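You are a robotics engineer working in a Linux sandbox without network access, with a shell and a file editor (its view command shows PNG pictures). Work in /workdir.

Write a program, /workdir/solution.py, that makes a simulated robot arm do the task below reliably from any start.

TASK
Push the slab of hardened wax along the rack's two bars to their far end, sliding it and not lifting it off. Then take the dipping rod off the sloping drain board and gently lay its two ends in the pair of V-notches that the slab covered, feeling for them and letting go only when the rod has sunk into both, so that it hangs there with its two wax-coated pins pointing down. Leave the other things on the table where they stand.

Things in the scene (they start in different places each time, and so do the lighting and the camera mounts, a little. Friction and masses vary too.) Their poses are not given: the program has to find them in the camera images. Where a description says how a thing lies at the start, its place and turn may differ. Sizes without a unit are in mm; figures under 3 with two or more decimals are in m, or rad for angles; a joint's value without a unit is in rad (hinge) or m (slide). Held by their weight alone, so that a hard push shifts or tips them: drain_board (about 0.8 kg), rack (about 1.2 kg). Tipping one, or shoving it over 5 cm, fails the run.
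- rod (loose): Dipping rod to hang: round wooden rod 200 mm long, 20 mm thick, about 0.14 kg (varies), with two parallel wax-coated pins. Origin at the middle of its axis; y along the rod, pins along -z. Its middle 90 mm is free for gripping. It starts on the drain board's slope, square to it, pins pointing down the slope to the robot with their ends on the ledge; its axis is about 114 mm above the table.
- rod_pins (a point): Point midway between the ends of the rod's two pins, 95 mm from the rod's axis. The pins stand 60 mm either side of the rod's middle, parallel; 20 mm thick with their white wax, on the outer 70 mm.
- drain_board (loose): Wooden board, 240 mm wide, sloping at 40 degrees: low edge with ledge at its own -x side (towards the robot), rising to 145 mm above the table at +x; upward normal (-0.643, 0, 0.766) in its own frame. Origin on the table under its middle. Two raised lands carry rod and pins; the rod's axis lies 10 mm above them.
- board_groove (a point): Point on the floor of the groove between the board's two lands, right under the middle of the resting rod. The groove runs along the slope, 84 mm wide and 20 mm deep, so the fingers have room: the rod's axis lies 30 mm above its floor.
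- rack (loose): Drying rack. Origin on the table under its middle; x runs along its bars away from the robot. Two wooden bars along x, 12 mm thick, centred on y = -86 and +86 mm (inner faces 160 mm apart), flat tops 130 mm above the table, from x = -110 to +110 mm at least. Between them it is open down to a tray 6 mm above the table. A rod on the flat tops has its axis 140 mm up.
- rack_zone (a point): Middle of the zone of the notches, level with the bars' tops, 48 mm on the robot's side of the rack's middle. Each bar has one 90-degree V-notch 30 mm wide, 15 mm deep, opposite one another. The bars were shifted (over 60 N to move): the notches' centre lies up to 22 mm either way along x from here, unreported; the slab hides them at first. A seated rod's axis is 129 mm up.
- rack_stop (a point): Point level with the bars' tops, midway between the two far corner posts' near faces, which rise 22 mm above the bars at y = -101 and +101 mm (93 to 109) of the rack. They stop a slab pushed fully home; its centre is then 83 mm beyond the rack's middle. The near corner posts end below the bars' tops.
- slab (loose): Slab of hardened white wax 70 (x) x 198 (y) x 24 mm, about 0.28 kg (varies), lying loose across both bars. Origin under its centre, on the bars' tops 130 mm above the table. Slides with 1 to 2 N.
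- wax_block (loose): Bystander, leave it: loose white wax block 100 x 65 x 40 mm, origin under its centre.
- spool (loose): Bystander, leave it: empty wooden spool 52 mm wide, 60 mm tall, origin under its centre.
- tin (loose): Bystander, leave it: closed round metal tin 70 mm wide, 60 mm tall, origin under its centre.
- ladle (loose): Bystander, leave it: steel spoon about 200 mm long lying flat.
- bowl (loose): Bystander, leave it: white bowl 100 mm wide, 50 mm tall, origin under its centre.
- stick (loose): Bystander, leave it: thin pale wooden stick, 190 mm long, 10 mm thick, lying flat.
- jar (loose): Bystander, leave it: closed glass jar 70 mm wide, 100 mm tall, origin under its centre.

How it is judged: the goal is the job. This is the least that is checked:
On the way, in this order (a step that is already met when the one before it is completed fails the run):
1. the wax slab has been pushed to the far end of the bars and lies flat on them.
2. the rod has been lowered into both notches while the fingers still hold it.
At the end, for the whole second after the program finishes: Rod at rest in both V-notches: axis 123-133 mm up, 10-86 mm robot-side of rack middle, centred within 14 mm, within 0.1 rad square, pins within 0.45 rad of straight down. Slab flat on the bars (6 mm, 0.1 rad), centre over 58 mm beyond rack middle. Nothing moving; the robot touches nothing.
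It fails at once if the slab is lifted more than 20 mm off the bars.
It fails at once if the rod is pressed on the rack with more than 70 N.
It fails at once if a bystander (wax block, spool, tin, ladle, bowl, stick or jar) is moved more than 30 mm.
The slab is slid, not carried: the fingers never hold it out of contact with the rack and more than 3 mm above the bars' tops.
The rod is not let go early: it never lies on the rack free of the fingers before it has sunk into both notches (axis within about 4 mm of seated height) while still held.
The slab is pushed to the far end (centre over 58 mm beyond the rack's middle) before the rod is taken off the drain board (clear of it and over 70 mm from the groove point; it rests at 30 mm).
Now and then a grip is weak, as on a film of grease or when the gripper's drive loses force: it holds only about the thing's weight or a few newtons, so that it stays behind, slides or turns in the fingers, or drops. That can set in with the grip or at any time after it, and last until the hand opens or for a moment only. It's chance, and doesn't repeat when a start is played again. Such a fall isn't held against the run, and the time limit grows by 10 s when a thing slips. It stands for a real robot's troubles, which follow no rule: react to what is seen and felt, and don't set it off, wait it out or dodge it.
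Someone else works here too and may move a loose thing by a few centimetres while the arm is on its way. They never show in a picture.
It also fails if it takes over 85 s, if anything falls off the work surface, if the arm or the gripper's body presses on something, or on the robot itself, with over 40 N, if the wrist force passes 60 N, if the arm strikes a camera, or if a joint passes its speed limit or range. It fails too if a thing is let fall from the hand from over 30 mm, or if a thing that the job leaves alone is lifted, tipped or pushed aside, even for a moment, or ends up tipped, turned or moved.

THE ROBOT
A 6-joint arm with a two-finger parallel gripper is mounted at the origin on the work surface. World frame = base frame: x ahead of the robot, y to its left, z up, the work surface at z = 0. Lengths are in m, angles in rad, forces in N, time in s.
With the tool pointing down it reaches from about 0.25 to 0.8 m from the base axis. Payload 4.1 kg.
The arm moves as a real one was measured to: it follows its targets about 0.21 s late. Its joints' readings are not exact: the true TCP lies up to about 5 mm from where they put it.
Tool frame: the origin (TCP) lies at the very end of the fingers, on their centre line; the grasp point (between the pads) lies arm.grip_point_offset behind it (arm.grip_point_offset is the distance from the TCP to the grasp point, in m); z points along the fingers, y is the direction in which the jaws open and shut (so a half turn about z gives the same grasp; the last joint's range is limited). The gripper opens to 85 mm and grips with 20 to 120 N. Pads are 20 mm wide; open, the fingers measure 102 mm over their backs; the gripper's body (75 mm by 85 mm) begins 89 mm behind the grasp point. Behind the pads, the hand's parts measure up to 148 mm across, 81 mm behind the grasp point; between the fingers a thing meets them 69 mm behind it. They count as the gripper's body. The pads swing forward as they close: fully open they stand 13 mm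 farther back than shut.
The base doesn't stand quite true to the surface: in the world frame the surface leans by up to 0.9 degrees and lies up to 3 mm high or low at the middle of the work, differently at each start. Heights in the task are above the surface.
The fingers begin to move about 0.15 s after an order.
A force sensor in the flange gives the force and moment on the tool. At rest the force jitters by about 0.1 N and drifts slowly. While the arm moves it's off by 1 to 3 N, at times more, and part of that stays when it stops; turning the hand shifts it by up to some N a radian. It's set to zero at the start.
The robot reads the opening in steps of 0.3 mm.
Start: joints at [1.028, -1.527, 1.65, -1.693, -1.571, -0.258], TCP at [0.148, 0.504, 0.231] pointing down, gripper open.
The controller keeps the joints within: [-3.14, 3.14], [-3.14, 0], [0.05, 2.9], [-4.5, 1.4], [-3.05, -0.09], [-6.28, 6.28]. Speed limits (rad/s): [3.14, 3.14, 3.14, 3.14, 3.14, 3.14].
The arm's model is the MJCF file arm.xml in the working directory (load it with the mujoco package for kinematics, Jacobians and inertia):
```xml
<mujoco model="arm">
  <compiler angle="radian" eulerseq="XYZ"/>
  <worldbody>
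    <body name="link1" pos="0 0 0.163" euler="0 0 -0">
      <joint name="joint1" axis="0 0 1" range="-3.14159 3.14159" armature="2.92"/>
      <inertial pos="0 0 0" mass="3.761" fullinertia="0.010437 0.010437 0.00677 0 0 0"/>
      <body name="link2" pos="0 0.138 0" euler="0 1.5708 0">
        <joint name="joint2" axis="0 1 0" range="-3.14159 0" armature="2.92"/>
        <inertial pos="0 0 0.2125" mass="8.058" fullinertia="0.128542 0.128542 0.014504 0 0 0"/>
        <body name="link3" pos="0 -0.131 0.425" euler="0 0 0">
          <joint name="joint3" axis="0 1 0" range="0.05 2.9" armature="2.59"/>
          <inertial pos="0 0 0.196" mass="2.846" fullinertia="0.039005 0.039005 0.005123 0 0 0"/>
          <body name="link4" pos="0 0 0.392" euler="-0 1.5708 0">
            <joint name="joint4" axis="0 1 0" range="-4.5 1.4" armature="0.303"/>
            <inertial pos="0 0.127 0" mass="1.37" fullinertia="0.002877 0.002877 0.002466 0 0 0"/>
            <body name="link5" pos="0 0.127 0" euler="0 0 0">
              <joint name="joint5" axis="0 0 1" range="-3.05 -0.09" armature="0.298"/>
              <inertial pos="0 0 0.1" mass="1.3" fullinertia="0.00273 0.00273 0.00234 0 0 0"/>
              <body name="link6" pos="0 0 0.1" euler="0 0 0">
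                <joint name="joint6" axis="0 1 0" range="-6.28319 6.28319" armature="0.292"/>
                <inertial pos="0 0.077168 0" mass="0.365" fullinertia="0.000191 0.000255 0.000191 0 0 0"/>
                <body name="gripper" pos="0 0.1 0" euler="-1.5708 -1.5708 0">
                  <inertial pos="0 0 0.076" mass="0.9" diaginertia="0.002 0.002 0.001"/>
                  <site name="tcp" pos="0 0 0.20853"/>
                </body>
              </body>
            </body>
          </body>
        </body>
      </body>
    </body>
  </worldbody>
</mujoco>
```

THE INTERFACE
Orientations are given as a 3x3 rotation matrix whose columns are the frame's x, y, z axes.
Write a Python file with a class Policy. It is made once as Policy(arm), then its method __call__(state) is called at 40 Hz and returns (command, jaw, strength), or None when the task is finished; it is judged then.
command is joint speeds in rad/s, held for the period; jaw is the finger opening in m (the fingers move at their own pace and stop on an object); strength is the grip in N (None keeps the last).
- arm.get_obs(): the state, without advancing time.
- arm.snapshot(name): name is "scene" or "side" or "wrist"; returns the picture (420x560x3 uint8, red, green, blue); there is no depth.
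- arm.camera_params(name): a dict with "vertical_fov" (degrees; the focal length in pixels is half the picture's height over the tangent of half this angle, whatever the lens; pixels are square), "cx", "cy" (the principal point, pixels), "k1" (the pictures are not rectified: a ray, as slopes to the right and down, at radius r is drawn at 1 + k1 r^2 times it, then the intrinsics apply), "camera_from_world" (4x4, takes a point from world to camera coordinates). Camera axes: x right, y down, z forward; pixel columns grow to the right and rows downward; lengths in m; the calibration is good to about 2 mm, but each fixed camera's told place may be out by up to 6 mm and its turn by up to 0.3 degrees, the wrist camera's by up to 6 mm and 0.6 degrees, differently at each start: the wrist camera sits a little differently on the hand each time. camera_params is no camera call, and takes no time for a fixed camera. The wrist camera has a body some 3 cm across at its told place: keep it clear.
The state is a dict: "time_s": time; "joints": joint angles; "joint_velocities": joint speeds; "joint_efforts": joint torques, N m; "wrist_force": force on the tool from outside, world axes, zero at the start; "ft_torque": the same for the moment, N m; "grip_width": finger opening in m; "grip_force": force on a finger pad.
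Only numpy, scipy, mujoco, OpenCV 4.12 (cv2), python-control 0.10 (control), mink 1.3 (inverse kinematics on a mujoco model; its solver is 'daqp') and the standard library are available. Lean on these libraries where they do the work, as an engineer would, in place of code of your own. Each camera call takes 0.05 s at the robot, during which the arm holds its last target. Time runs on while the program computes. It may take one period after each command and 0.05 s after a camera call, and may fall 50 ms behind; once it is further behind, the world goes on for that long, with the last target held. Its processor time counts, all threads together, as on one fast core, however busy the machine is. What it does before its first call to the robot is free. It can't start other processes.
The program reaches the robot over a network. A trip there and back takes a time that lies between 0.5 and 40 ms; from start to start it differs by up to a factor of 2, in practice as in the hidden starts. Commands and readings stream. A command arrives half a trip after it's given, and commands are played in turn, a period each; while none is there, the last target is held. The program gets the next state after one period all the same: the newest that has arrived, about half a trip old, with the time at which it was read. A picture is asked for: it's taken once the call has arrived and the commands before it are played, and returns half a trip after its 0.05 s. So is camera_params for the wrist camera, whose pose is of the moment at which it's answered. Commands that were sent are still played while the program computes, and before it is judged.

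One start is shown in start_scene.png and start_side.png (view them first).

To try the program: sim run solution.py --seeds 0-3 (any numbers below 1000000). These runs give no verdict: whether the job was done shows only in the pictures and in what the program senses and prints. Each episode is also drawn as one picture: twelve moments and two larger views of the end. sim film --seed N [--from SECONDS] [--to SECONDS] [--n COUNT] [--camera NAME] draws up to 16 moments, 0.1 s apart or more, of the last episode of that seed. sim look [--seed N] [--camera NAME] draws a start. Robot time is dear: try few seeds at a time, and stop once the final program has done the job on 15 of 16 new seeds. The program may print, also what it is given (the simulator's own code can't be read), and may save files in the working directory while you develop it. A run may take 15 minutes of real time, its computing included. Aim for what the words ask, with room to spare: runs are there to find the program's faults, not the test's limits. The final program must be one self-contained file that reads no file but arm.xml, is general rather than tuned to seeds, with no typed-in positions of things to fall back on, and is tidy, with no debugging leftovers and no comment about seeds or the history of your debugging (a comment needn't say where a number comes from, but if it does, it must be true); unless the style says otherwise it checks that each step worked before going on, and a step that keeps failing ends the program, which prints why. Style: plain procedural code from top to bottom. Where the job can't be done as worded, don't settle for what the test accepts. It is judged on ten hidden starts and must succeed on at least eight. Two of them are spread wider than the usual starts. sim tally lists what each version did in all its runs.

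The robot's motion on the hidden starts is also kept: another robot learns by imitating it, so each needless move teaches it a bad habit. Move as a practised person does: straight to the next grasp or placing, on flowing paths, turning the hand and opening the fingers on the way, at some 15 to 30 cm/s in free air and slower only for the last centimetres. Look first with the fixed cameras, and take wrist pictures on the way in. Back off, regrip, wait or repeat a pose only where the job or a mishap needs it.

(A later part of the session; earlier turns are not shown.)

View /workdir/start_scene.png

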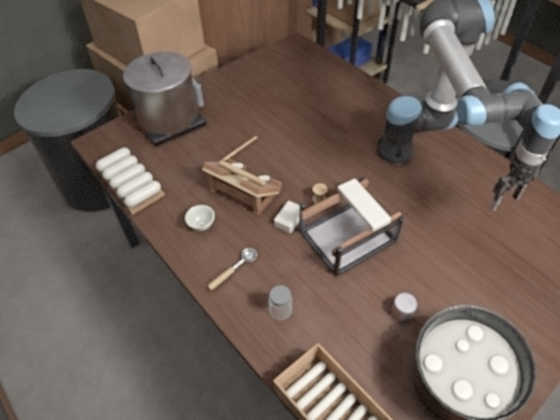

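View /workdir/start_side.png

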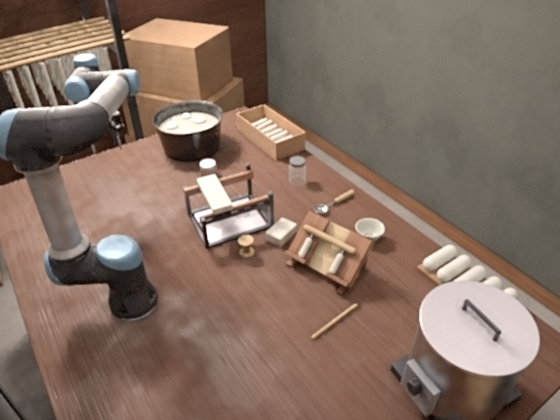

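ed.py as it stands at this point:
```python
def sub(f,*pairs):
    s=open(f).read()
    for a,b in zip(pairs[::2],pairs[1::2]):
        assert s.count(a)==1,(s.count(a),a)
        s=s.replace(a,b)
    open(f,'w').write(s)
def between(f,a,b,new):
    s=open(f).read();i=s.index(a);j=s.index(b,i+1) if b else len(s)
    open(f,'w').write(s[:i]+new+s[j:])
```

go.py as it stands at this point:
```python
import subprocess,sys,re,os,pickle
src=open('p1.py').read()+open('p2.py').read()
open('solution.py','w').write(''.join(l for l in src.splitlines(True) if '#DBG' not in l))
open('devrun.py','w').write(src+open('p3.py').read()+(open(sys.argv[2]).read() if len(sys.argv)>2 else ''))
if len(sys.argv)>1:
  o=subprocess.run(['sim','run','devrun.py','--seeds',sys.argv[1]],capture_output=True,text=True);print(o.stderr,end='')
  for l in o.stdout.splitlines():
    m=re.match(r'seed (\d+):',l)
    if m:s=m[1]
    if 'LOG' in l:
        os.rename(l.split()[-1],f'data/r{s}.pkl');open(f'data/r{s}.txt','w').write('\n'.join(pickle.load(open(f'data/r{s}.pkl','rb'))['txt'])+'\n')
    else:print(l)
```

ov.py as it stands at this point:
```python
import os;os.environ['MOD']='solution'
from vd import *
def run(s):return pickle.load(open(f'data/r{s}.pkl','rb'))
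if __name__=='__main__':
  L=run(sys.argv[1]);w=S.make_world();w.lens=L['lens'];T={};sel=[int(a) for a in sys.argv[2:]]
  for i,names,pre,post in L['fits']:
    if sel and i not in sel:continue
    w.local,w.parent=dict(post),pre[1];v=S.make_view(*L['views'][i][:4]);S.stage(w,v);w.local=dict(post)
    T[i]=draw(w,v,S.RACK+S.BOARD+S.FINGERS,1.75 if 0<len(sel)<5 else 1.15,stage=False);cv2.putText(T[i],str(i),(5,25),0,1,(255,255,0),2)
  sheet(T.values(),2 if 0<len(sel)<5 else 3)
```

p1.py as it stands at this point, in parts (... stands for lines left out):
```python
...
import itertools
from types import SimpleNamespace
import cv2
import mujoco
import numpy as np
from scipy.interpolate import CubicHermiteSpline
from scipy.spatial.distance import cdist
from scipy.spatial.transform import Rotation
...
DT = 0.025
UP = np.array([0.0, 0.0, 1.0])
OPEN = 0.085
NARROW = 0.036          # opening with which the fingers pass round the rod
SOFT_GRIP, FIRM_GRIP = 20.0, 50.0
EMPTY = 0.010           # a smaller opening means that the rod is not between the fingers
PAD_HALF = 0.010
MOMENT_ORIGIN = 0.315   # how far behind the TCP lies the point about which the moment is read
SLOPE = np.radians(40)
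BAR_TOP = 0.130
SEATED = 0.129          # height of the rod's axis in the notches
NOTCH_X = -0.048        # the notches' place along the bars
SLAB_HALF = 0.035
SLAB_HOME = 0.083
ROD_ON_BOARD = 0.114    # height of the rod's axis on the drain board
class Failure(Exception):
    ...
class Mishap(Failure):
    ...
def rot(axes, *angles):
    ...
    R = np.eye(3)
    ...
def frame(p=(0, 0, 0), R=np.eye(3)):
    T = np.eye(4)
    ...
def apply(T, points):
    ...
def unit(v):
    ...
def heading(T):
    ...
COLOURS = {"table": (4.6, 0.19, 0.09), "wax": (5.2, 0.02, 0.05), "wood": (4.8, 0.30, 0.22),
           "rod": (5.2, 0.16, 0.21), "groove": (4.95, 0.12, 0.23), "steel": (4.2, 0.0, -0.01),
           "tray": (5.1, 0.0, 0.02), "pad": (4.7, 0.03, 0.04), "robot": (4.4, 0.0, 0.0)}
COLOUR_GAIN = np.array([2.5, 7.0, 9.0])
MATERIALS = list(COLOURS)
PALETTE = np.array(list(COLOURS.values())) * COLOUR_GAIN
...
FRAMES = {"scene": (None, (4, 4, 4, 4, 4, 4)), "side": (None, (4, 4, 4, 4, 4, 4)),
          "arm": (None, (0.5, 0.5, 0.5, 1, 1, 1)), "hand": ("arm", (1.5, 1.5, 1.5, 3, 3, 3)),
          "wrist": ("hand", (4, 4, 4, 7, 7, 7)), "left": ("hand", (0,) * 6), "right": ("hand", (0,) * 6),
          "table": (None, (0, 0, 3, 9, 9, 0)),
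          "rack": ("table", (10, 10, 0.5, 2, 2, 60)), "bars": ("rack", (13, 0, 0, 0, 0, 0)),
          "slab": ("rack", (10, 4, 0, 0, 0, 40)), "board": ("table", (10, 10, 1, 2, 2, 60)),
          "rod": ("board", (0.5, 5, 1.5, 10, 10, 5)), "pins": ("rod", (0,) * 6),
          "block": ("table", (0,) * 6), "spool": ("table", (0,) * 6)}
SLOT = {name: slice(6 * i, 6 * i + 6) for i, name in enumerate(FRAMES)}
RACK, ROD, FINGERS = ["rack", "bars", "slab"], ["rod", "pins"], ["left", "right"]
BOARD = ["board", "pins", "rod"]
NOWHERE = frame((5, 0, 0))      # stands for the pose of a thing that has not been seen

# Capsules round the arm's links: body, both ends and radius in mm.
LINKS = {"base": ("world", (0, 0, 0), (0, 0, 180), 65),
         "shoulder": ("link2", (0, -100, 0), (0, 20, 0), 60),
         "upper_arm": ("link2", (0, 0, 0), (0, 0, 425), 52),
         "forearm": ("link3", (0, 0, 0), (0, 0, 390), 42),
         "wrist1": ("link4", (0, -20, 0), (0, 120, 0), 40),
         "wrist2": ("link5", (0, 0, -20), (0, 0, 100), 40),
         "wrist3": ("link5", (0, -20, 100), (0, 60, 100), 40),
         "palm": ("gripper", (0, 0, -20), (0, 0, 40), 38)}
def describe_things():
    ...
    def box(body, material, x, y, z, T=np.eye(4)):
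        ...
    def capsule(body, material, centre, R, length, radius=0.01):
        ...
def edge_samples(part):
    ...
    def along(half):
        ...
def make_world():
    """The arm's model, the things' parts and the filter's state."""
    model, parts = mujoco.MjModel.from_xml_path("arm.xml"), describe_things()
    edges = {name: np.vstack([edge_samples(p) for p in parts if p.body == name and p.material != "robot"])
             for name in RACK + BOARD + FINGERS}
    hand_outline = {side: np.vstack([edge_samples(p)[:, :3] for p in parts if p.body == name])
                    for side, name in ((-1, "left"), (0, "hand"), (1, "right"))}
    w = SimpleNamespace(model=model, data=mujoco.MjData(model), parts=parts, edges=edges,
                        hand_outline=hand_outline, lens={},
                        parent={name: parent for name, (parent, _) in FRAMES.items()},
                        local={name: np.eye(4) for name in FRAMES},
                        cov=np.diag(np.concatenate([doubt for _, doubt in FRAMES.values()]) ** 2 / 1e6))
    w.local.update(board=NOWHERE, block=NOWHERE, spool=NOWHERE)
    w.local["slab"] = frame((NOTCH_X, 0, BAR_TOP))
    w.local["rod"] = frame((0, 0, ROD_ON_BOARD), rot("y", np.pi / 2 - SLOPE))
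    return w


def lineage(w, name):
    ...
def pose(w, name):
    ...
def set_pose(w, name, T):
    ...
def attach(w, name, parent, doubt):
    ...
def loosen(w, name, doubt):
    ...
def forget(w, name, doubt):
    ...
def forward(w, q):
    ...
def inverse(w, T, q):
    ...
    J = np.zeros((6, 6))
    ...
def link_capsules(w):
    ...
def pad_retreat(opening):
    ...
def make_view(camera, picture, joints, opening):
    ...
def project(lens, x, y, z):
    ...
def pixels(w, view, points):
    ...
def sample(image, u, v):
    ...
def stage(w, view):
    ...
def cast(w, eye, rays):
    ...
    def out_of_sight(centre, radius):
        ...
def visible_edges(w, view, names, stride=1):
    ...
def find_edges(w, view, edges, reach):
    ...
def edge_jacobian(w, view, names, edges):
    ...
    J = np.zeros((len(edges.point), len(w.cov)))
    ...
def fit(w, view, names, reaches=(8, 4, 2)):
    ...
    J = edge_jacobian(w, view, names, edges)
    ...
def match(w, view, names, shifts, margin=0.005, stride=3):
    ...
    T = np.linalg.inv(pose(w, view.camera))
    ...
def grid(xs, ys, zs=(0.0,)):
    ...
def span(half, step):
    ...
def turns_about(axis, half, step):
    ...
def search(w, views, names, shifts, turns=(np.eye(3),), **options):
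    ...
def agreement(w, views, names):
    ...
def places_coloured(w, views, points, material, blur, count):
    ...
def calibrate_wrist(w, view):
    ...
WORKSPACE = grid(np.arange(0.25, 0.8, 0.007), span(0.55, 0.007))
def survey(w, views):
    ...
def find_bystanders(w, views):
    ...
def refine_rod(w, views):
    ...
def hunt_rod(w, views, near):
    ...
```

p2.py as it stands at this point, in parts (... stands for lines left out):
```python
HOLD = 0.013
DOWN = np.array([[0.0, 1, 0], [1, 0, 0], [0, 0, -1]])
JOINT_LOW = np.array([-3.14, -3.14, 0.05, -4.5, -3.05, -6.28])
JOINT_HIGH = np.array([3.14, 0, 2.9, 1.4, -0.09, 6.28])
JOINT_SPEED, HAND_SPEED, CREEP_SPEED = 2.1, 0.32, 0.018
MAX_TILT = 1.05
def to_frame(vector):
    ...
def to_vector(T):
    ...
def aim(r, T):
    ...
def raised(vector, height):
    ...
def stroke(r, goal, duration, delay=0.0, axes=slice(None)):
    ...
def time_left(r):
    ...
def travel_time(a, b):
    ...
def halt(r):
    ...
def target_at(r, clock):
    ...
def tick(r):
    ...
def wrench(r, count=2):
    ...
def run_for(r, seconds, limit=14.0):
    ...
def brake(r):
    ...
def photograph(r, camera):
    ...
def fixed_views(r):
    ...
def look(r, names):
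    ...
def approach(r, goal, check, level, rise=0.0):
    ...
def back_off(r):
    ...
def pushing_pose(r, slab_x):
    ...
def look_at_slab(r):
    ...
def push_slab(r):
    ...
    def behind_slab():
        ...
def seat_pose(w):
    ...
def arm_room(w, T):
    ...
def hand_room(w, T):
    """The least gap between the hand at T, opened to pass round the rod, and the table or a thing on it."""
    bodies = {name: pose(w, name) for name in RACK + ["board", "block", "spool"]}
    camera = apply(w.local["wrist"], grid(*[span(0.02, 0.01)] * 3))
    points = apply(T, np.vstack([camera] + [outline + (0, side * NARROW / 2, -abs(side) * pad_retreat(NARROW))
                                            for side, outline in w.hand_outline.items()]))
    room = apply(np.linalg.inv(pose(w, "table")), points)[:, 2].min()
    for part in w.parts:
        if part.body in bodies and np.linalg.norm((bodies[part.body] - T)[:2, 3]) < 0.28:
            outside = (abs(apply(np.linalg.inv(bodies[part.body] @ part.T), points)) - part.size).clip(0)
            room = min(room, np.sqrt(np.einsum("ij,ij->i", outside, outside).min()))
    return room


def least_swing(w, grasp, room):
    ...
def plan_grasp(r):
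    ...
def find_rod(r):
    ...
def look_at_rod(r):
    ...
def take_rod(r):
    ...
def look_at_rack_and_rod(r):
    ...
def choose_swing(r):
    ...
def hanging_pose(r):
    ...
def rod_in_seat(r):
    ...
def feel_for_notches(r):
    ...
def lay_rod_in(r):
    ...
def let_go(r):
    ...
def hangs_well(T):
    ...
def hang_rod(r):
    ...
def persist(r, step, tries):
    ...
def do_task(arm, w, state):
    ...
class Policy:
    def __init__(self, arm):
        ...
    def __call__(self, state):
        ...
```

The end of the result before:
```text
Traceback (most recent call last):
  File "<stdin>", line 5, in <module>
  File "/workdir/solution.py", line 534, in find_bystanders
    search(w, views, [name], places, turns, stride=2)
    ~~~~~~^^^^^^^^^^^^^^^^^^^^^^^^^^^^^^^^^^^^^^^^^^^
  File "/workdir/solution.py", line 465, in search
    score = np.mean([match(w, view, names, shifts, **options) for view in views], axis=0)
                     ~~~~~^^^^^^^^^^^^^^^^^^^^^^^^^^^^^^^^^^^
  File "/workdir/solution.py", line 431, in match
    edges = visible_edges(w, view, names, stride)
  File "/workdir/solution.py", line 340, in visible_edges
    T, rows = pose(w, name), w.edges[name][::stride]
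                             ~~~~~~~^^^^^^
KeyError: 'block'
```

```bash
cd /workdir; python - <<'E'
from ed import *
sub('p1.py','for name in RACK + BOARD + FINGERS}','for name in RACK + BOARD + FINGERS + BYSTANDERS}','BOARD = ["board", "pins", "rod"]','BOARD, BYSTANDERS = ["board", "pins", "rod"], ["block", "spool"]')
sub('p2.py','["board", "block", "spool"]','["board"] + BYSTANDERS')
E
python go.py; python - <<'E'
from ov import *
T=[]
for i in range(16):
    d=load(i);q=d['st']['joints'];w=world({n:d[n][1] for n in('scene','side','wrist')},q)
    V=[S.make_view(n,d[n][0],q,.085) for n in('scene','side')];S.survey(w,V);S.find_bystanders(w,V)
    T.append(draw(w,V[0],['block','spool'],1.7,(140,110,290,220)))
sheet(T,4)
E
```

View /workdir/z.png

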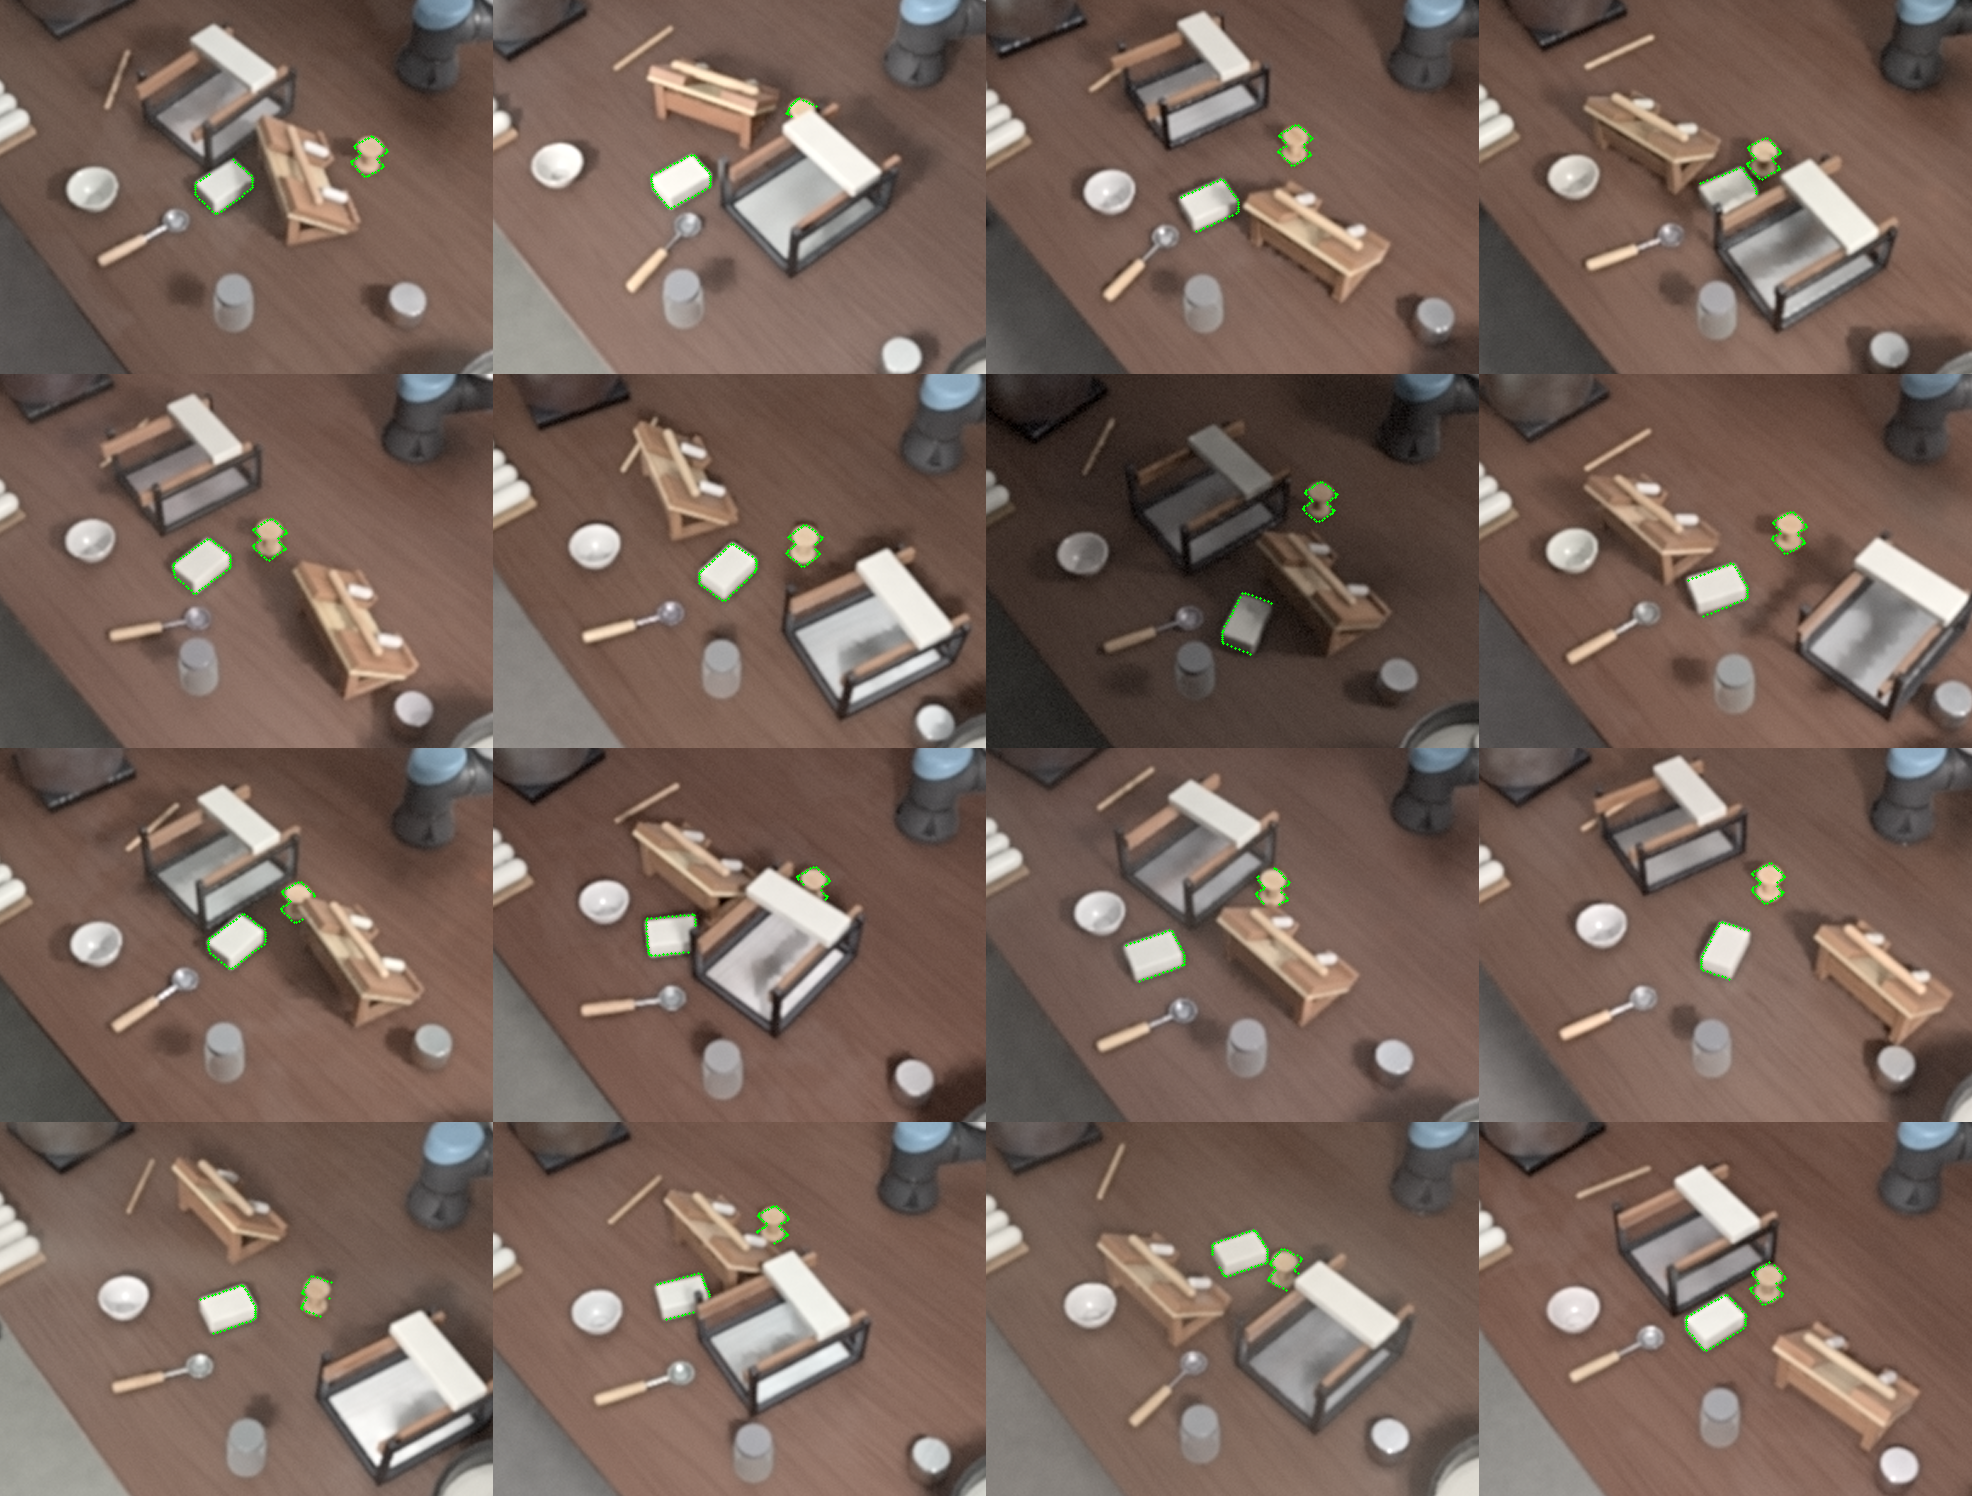

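```bash
cd /workdir; cat > inj_move.py <<'E'

# development only: falsify beliefs, as if things had been moved
_ap=approach;_K=[0]
def approach(r,goal,check,*a,**k):
    w=r.w;_K[0]+=1;n=_K[0];mode=pose(w,'rack')[1,3]>0;c=[0]
    def mv(name,x,y,t):w.local[name]=w.local[name]@frame((x,y,0),rot('z',t));print('INJECT',name)
    if mode:
        if n==1:mv('rack',.035,-.03,.15)
        if n==2:mv('board',-.03,.04,-.2)
        if n==3:mv('rack',.03,.03,-.1)
    else:
        if n==1:mv('slab',.025,0,0)
        if n==2:mv('rod',0,.025,0)
    yield from _ap(r,goal,check,*a,**k)
    if not mode and r.holding:
        mv('bars',-.018*np.sign(w.local['bars'][0,3]),0,0);stroke(r,goal(),.25)
E
python go.py 5,9,6,8 inj_move.py;  python go.py 3,4,7,12 inj_drop.py; for s in 5 9 6 8 3 4 7 12; do echo $s; grep -E 'PRINT|hunt|grasp|FINAL|ends|block|spool' data/r$s.txt; done
```

```text
seed 5: ran (21.16 s, 0.92 s of it while the program computed)
  peaks (forces smoothed over 0.04 s; joint_speed as a share of its limit): {'wrist_N': 12.65, 'joint_speed': 0.63}
  printed:
    INJECT rack
    found the rack 46 mm away
    INJECT board
    found the board 47 mm away
    INJECT rack
    found the rack 42 mm away
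    the slab is at the far end and the rod hangs in the notches
seed 9: ran (20.61 s, 1.06 s of it while the program computed)
  peaks (forces smoothed over 0.04 s; joint_speed as a share of its limit): {'wrist_N': 10.81, 'joint_speed': 0.63}
  printed:
    INJECT rack
    found the rack 38 mm away
    INJECT board
    found the board 53 mm away
    INJECT rack
    found the rack 37 mm away
    the slab is at the far end and the rod hangs in the notches
seed 6: ran (69.49 s, 5.62 s of it while the program computed)
  peaks (forces smoothed over 0.04 s; joint_speed as a share of its limit): {'wrist_N': 15.84, 'joint_speed': 0.62}
  printed:
    INJECT slab
    INJECT rod
    found the board 3 mm away
    hang_rod: the rod is not where it was
    INJECT bars
    the rod has shifted in the fingers
    hang_rod: the rod does not lie in both notches
    the rod has shifted in the fingers
    INJECT bars
    hang_rod: the rod does not lie in both notches
    INJECT bars
    hang_rod: the rod does not lie in both notches
    INJECT bars
    hang_rod: the rod does not lie in both notches
    INJECT bars
    hang_rod: the rod does not lie in both notches
    giving up: hang_rod failed 6 times
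seed 8: ran (25.29 s, 1.04 s of it while the program computed)
  peaks (forces smoothed over 0.04 s; joint_speed as a share of its limit): {'wrist_N': 14.0, 'joint_speed': 0.63}
  printed:
    INJECT slab
    INJECT rod
    the rod has shifted in the fingers
    INJECT bars
    hang_rod: the rod does not lie in both notches
    INJECT bars
    the slab is at the far end and the rod hangs in the notches
seed 5 drawn, picture: /workdir/pics/film_41_5.png
seed 6 drawn, picture: /workdir/pics/film_41_6.png
seed 8 drawn, picture: /workdir/pics/film_41_8.png
seed 9 drawn, picture: /workdir/pics/film_41_9.png
4 run
seed 3: ran (31.3 s, 5.57 s of it while the program computed)
  peaks (forces smoothed over 0.04 s; joint_speed as a share of its limit): {'wrist_N': 9.81, 'joint_speed': 0.61}
  printed:
    INJECT drop 48 [566.3 209.2]
    hang_rod: the rod slipped out of the fingers
    found the rack 30 mm away
    the rod has shifted in the fingers
    the slab is at the far end and the rod hangs in the notches
seed 4: ran (35.36 s, 14.81 s of it while the program computed)
  peaks (forces smoothed over 0.04 s; joint_speed as a share of its limit): {'wrist_N': 9.16, 'joint_speed': 0.59}
  printed:
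    INJECT drop 62 [ 486.4 -256.5]
    hang_rod: the rod slipped out of the fingers
    hang_rod: the fingers have no room to take the rod
    hang_rod: the fingers have no room to take the rod
    hang_rod: the fingers have no room to take the rod
    hang_rod: the fingers have no room to take the rod
    hang_rod: the fingers have no room to take the rod
    giving up: hang_rod failed 6 times
seed 7: ran (45.6 s, 19.53 s of it while the program computed)
  peaks (forces smoothed over 0.04 s; joint_speed as a share of its limit): {'wrist_N': 9.9, 'joint_speed': 0.62}
  printed:
    INJECT drop 80 [463.4 317.1]
    the rod has shifted in the fingers
    hang_rod: the rod slipped out of the fingers
    hang_rod: the fingers have no room to take the rod
    hang_rod: the rod is not where it was
    hang_rod: the rod is not where it was
    hang_rod: the fingers have no room to take the rod
    hang_rod: the rod is not where it was
    giving up: hang_rod failed 6 times
seed 12: ran (27.22 s, 2.92 s of it while the program computed)
  peaks (forces smoothed over 0.04 s; joint_speed as a share of its limit): {'wrist_N': 13.72, 'joint_speed': 0.6}
  printed:
    INJECT drop 30 [467.7 344.3]
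    hang_rod: the rod slipped out of the fingers
    the slab is at the far end and the rod hangs in the notches
seed 3 drawn, picture: /workdir/pics/film_45_3.png
seed 4 drawn, picture: /workdir/pics/film_45_4.png
seed 7 drawn, picture: /workdir/pics/film_45_7.png
seed 12 drawn, picture: /workdir/pics/film_45_12.png
4 run
5
  0.17 PRINT INJECT rack
  2.67 PRINT found the rack 46 mm away
  6.75 grasp 0.037 [ 10.6   0.   -7.5   0.  -55.    0. ]
  6.75 PRINT INJECT board
  9.02 PRINT found the board 47 mm away
 11.35 PRINT INJECT rack
 14.27 PRINT found the rack 42 mm away
 18.64 ends [ -1.27 -85.28   0.86  -2.02  86.72   1.37]
 19.69 FINAL [-1.2  0.8  1.3  0.2  0.1  0.3] [ 80.    2.3 130.   -0.2   0.    0. ]
 19.69 PRINT the slab is at the far end and the rod hangs in the notches
9
  0.17 PRINT INJECT rack
  3.13 PRINT found the rack 38 mm away
  7.59 grasp 0.014 [ 10.6   0.   -7.5   0.  -55.    0. ]
  7.59 PRINT INJECT board
  9.68 PRINT found the board 53 mm away
 12.03 PRINT INJECT rack
 13.96 PRINT found the rack 37 mm away
 18.09 ends [ -0.45 -85.79  -0.22  -0.22  86.21  -0.2 ]
 19.15 FINAL [-0.5  0.   0.2 -0.2 -0.3  0.1] [ 79.7   1.2 130.   -0.2   0.    0. ]
 19.15 PRINT the slab is at the far end and the rod hangs in the notches
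6
  0.17 PRINT INJECT slab
  7.83 grasp 0.577 [  9.2   0.   -9.2   0.  -45.    0. ]
  7.83 PRINT INJECT rod
  9.72 PRINT found the board 3 mm away
  9.91 PRINT hang_rod: the rod is not where it was
 11.30 block 0.827 [633.  147.   -0.   28.6   0.    0. ]
 11.30 spool 0.380 [315.   15.    0.    2.9   0.    0. ]
 11.30 hunt 0.523 0.144 [274.9 -18.4 -13.7  77.5  53.  -69.1]
 11.30 hunt 0.508 0.105 [474.2  78.3  22.3 -11.5   7.1 -46.2]
 11.30 hunt 0.508 0.608 [487.7 185.  125.  176.7 -44.2  -4. ]
 11.30 hunt 0.468 0.209 [ 538.2  138.5  119.2    6.8   51.8 -156.5]
 11.30 hunt 0.450 0.207 [ 441.7   93.9   67.4  -43.8   46.8 -110.7]
 11.30 hunt 0.446 0.201 [ 526.3  160.6  193.3 -179.6   -6.7  -40.4]
 11.30 grasp 0.179 [  9.2   0.   -9.2   0.  -45.    0. ]
 21.70 PRINT INJECT bars
 31.78 PRINT the rod has shifted in the fingers
 32.18 ends [-15.51 -87.04   5.   -20.06  84.87   1.9 ]
 32.18 PRINT hang_rod: the rod does not lie in both notches
 33.92 PRINT the rod has shifted in the fingers
 35.83 PRINT INJECT bars
 41.32 ends [-37.99 -85.58   1.58 -37.86  86.42   1.01]
 41.32 PRINT hang_rod: the rod does not lie in both notches
 43.43 PRINT INJECT bars
 53.69 ends [-16.66 -87.19   3.02 -21.87  84.73   2.98]
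 53.69 PRINT hang_rod: the rod does not lie in both notches
 55.79 PRINT INJECT bars
 61.52 ends [-36.87 -86.44   0.53 -38.01  85.56   1.37]
 61.52 PRINT hang_rod: the rod does not lie in both notches
 63.65 PRINT INJECT bars
 67.92 ends [-19.87 -86.13   0.41 -19.44  85.87   0.43]
 67.92 PRINT hang_rod: the rod does not lie in both notches
 67.92 PRINT giving up: hang_rod failed 6 times
8
  0.17 PRINT INJECT slab
  7.54 grasp 0.232 [ 10.    0.   -8.4   0.  -50.    0. ]
  7.54 PRINT INJECT rod
 12.82 PRINT the rod has shifted in the fingers
 14.83 PRINT INJECT bars
 18.43 ends [-18.63 -86.87   0.91 -20.07  85.12   1.21]
 18.43 PRINT hang_rod: the rod does not lie in both notches
 20.54 PRINT INJECT bars
 22.75 ends [ -1.21 -86.15   0.71  -1.9   85.85   0.69]
 23.82 FINAL [-1.3 -0.6  1.   0.3  0.3 -0. ] [ 80.5  -2.5 130.   -0.1   0.    0. ]
 23.82 PRINT the slab is at the far end and the rod hangs in the notches
3
  5.71 grasp 0.050 [ 10.6   0.   -7.5   0.  -55.    0. ]
  9.96 PRINT INJECT drop 48 [566.3 209.2]
 10.51 PRINT hang_rod: the rod slipped out of the fingers
 12.32 block 0.839 [579.    9.    0.  -17.2   0.    0. ]
 12.32 spool 0.448 [457.   14.    0.   -5.7   0.    0. ]
 12.32 hunt 0.634 0.560 [527.8  30.   50.  104.7  -0.3   2.9]
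 12.32 hunt 0.613 0.361 [503.9 132.8 116.3  83.4  -9.    2.9]
 12.32 hunt 0.556 0.369 [806.2  -9.5  15.   72.   28.9   0. ]
 12.32 hunt 0.525 0.668 [565.   42.8  51.2 123.8 -61.  -17.9]
 12.32 hunt 0.435 0.338 [ 894.8  -35.1    7.7 -110.7   45.9  171.8]
 12.32 hunt 0.433 0.420 [552.4  41.4  52.9 108.1   7.2  37.5]
 12.32 grasp 0.740 [  7.    0.   -2.6   0.  -70.    0. ]
 23.18 PRINT found the rack 30 mm away
 23.48 PRINT the rod has shifted in the fingers
 28.77 ends [ -1.6  -86.34   1.12  -1.83  85.66   1.22]
 29.84 FINAL [-1.6 -0.3  1.   0.   0.3  0.1] [ 81.5  -0.7 130.    0.1   0.    0. ]
 29.84 PRINT the slab is at the far end and the rod hangs in the notches
4
  6.71 grasp 0.038 [ 10.6   0.   -7.5   0.  -55.    0. ]
 11.84 PRINT INJECT drop 62 [ 486.4 -256.5]
 12.37 PRINT hang_rod: the rod slipped out of the fingers
 14.18 block 0.686 [628.  -37.   -0.    2.9   0.    0. ]
 14.18 spool 0.304 [476.  -32.   -0.   25.8   0.    0. ]
 14.18 hunt 0.815 0.738 [560.3 -51.3  13.  177.1  86.6 180. ]
 14.18 hunt 0.555 0.333 [857.1 -18.7  11.7  66.8 -17.6  -3. ]
 14.18 hunt 0.545 0.254 [458.9 -46.5  -4.5 129.2  10.3 -46.7]
 14.18 hunt 0.488 0.225 [ 423.4 -137.8  149.8   93.2   37.   -49. ]
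 14.18 hunt 0.482 0.357 [ 557.7 -116.1    4.5  -36.    29.4  136.3]
 14.18 hunt 0.472 0.465 [556.  -46.5  36.3 136.3 -55.4  43.3]
 14.18 PRINT hang_rod: the fingers have no room to take the rod
 20.73 block 0.838 [628.  -37.    0.    5.7   0.    0. ]
 20.73 spool 0.303 [478.  -30.   -0.   22.9   0.    0. ]
 20.73 PRINT hang_rod: the fingers have no room to take the rod
 24.48 block 0.836 [628.  -37.   -0.    5.7   0.    0. ]
 24.48 spool 0.292 [478.  -30.   -0.   25.8   0.    0. ]
 24.48 PRINT hang_rod: the fingers have no room to take the rod
 28.70 block 0.852 [626.  -37.    0.    5.7   0.    0. ]
 28.70 spool 0.284 [478.  -30.   -0.   22.9   0.    0. ]
 28.70 PRINT hang_rod: the fingers have no room to take the rod
 32.01 block 0.851 [626.  -37.    0.    5.7   0.    0. ]
 32.01 spool 0.287 [478.  -30.    0.   25.8   0.    0. ]
 32.01 PRINT hang_rod: the fingers have no room to take the rod
 32.01 PRINT giving up: hang_rod failed 6 times
7
  5.68 grasp 0.029 [ 10.6   0.   -7.5   0.  -55.    0. ]
 11.12 PRINT INJECT drop 80 [463.4 317.1]
 11.57 PRINT the rod has shifted in the fingers
 11.65 PRINT hang_rod: the rod slipped out of the fingers
 13.61 block 0.929 [633.   30.   -0.  -20.1   0.    0. ]
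 13.61 spool 0.491 [434.   23.   -0.    2.9   0.    0. ]
 13.61 hunt 0.551 0.397 [456.1 247.2 114.9 108.9   4.5  11.5]
 13.61 hunt 0.544 0.472 [430.8 234.9 141.8 115.7   5.2 -46. ]
 13.61 hunt 0.488 0.375 [389.2 216.9 103.8 101.6   6.2 -46.2]
 13.61 hunt 0.488 0.379 [392.4 223.3 121.  -72.   86.6 180. ]
 13.61 hunt 0.467 0.416 [476.5 258.7 163.3  50.5  57.3 -74.9]
 13.61 hunt 0.459 0.479 [442.1 233.1  75.4 108.6  25.4 -19.1]
 13.61 PRINT hang_rod: the fingers have no room to take the rod
 19.93 block 0.864 [632.   28.   -0.  -14.3   0.    0. ]
 19.93 spool 0.495 [432.   23.   -0.    2.9   0.    0. ]
 19.93 hunt 0.547 0.373 [401.6 217.6 101.3 108.9   7.8 -46.4]
 19.93 hunt 0.545 0.414 [456.  243.2 113.7 109.8  17.9  15.1]
 19.93 hunt 0.490 0.444 [462.7 251.8 157.1 107.4  20.1 -33.8]
 19.93 hunt 0.485 0.213 [381.7 212.   89.9 152.9 -32.5 -58.1]
 19.93 hunt 0.453 0.250 [443.5 234.2 117.4 113.6 -16.2  29.9]
 19.93 hunt 0.430 0.334 [461.9 252.4 130.5   6.1 -26.5   6.4]
 19.93 grasp 0.238 [  6.5   0.  -11.3   0.  -30.    0. ]
 25.33 PRINT hang_rod: the rod is not where it was
 28.09 block 0.866 [632.   28.   -0.  -14.3   0.    0. ]
 28.09 spool 0.495 [432.   23.   -0.    2.9   0.    0. ]
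 28.09 hunt 0.539 0.340 [481.8 248.   80.7 165.3  58.   64.5]
 28.09 hunt 0.522 0.441 [454.5 247.9 156.8 111.2  11.8 -26.4]
 28.09 hunt 0.488 0.369 [396.  217.9 100.4  49.4  40.9 -71.3]
 28.09 hunt 0.480 0.361 [ 392.7  223.1  121.6   -3.    86.9 -111. ]
 28.09 hunt 0.431 0.420 [455.9 240.5  66.9  88.4  83.4 -25.9]
 28.09 hunt 0.416 0.161 [408.1 -13.4  97.6 -19.5 -24.4 138.4]
 28.09 grasp 0.226 [ -1.1   0.  -13.    0.    5.    0. ]
 32.62 PRINT hang_rod: the rod is not where it was
 34.50 block 0.849 [630.   30.    0.  -28.6   0.    0. ]
 34.50 spool 0.493 [432.   24.    0.    2.9   0.    0. ]
 34.50 hunt 0.589 0.300 [483.3 254.7  96.4 132.8  56.5  32.3]
 34.50 hunt 0.552 0.349 [466.6 256.4 151.8 117.4   5.1 -28.7]
 34.50 hunt 0.523 0.316 [391.8 224.3 115.  -69.1  78.  180. ]
 34.50 hunt 0.461 0.178 [372.7 209.6  69.7 157.7 -34.8 -60.8]
 34.50 hunt 0.442 0.426 [ 465.2  242.9   74.    -9.6   69.6 -121.9]
 34.50 hunt 0.406 0.501 [ 462.7  242.6   52.7 -130.7   39.7  111.9]
 34.50 PRINT hang_rod: the fingers have no room to take the rod
 39.46 block 0.851 [630.   30.   -0.  -28.6   0.    0. ]
 39.46 spool 0.491 [432.   24.   -0.    2.9   0.    0. ]
 39.46 hunt 0.589 0.389 [448.9 242.3  95.3 110.3  11.3  26.3]
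 39.46 hunt 0.568 0.475 [412.4 224.6 105.8 117.    0.  -45.8]
 39.46 hunt 0.487 0.329 [392.5 217.6  96.1  52.3  40.1 -69.5]
 39.46 hunt 0.473 0.397 [ 393.3  224.2  118.5    7.1   84.2 -100.8]
 39.46 hunt 0.455 0.263 [451.4 239.1 115.1 109.9 -19.4  27.3]
 39.46 hunt 0.435 0.302 [ 480.6  276.1  101.8 -169.1   53.1   24.3]
 39.46 grasp 1.083 [  2.1 -28.9 -11.9   0.  -10.  -22. ]
 44.08 PRINT hang_rod: the rod is not where it was
 44.08 PRINT giving up: hang_rod failed 6 times
12
  5.57 grasp 0.029 [ 10.6   0.   -7.5   0.  -55.    0. ]
 10.07 PRINT INJECT drop 30 [467.7 344.3]
 10.60 PRINT hang_rod: the rod slipped out of the fingers
 12.08 block 0.602 [593.  -45.   -0.  -14.3   0.    0. ]
 12.08 spool 0.420 [430.   47.   -0.   -5.7   0.    0. ]
 12.08 hunt 0.684 0.832 [ 402.6 -246.5   88.4  179.6  -50.8  -32.9]
 12.08 hunt 0.518 0.260 [ 492.8 -236.2  115.6   14.4   68.    15.5]
 12.08 hunt 0.514 0.282 [ 463.1 -128.3   97.5  144.   -57.4   10.7]
 12.08 hunt 0.499 0.413 [ 424.6 -203.7   93.6  131.8   22.   -43.7]
 12.08 hunt 0.499 0.491 [ 423.2 -201.2  130.4  150.3    3.5   37.3]
 12.08 hunt 0.481 0.486 [ 373.8 -313.5   57.5  152.5    4.6  -31.4]
 12.08 grasp 0.096 [ 11.3   0.   -6.5   0.  -60.    0. ]
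 24.72 ends [ -0.13 -85.79  -0.36  -0.2   86.21  -0.16]
 25.77 FINAL [-0.   0.1 -0.1  0.   0.4  0.1] [ 80.5  -2.4 130.   -0.    0.    0. ]
 25.77 PRINT the slab is at the far end and the rod hangs in the notches
```

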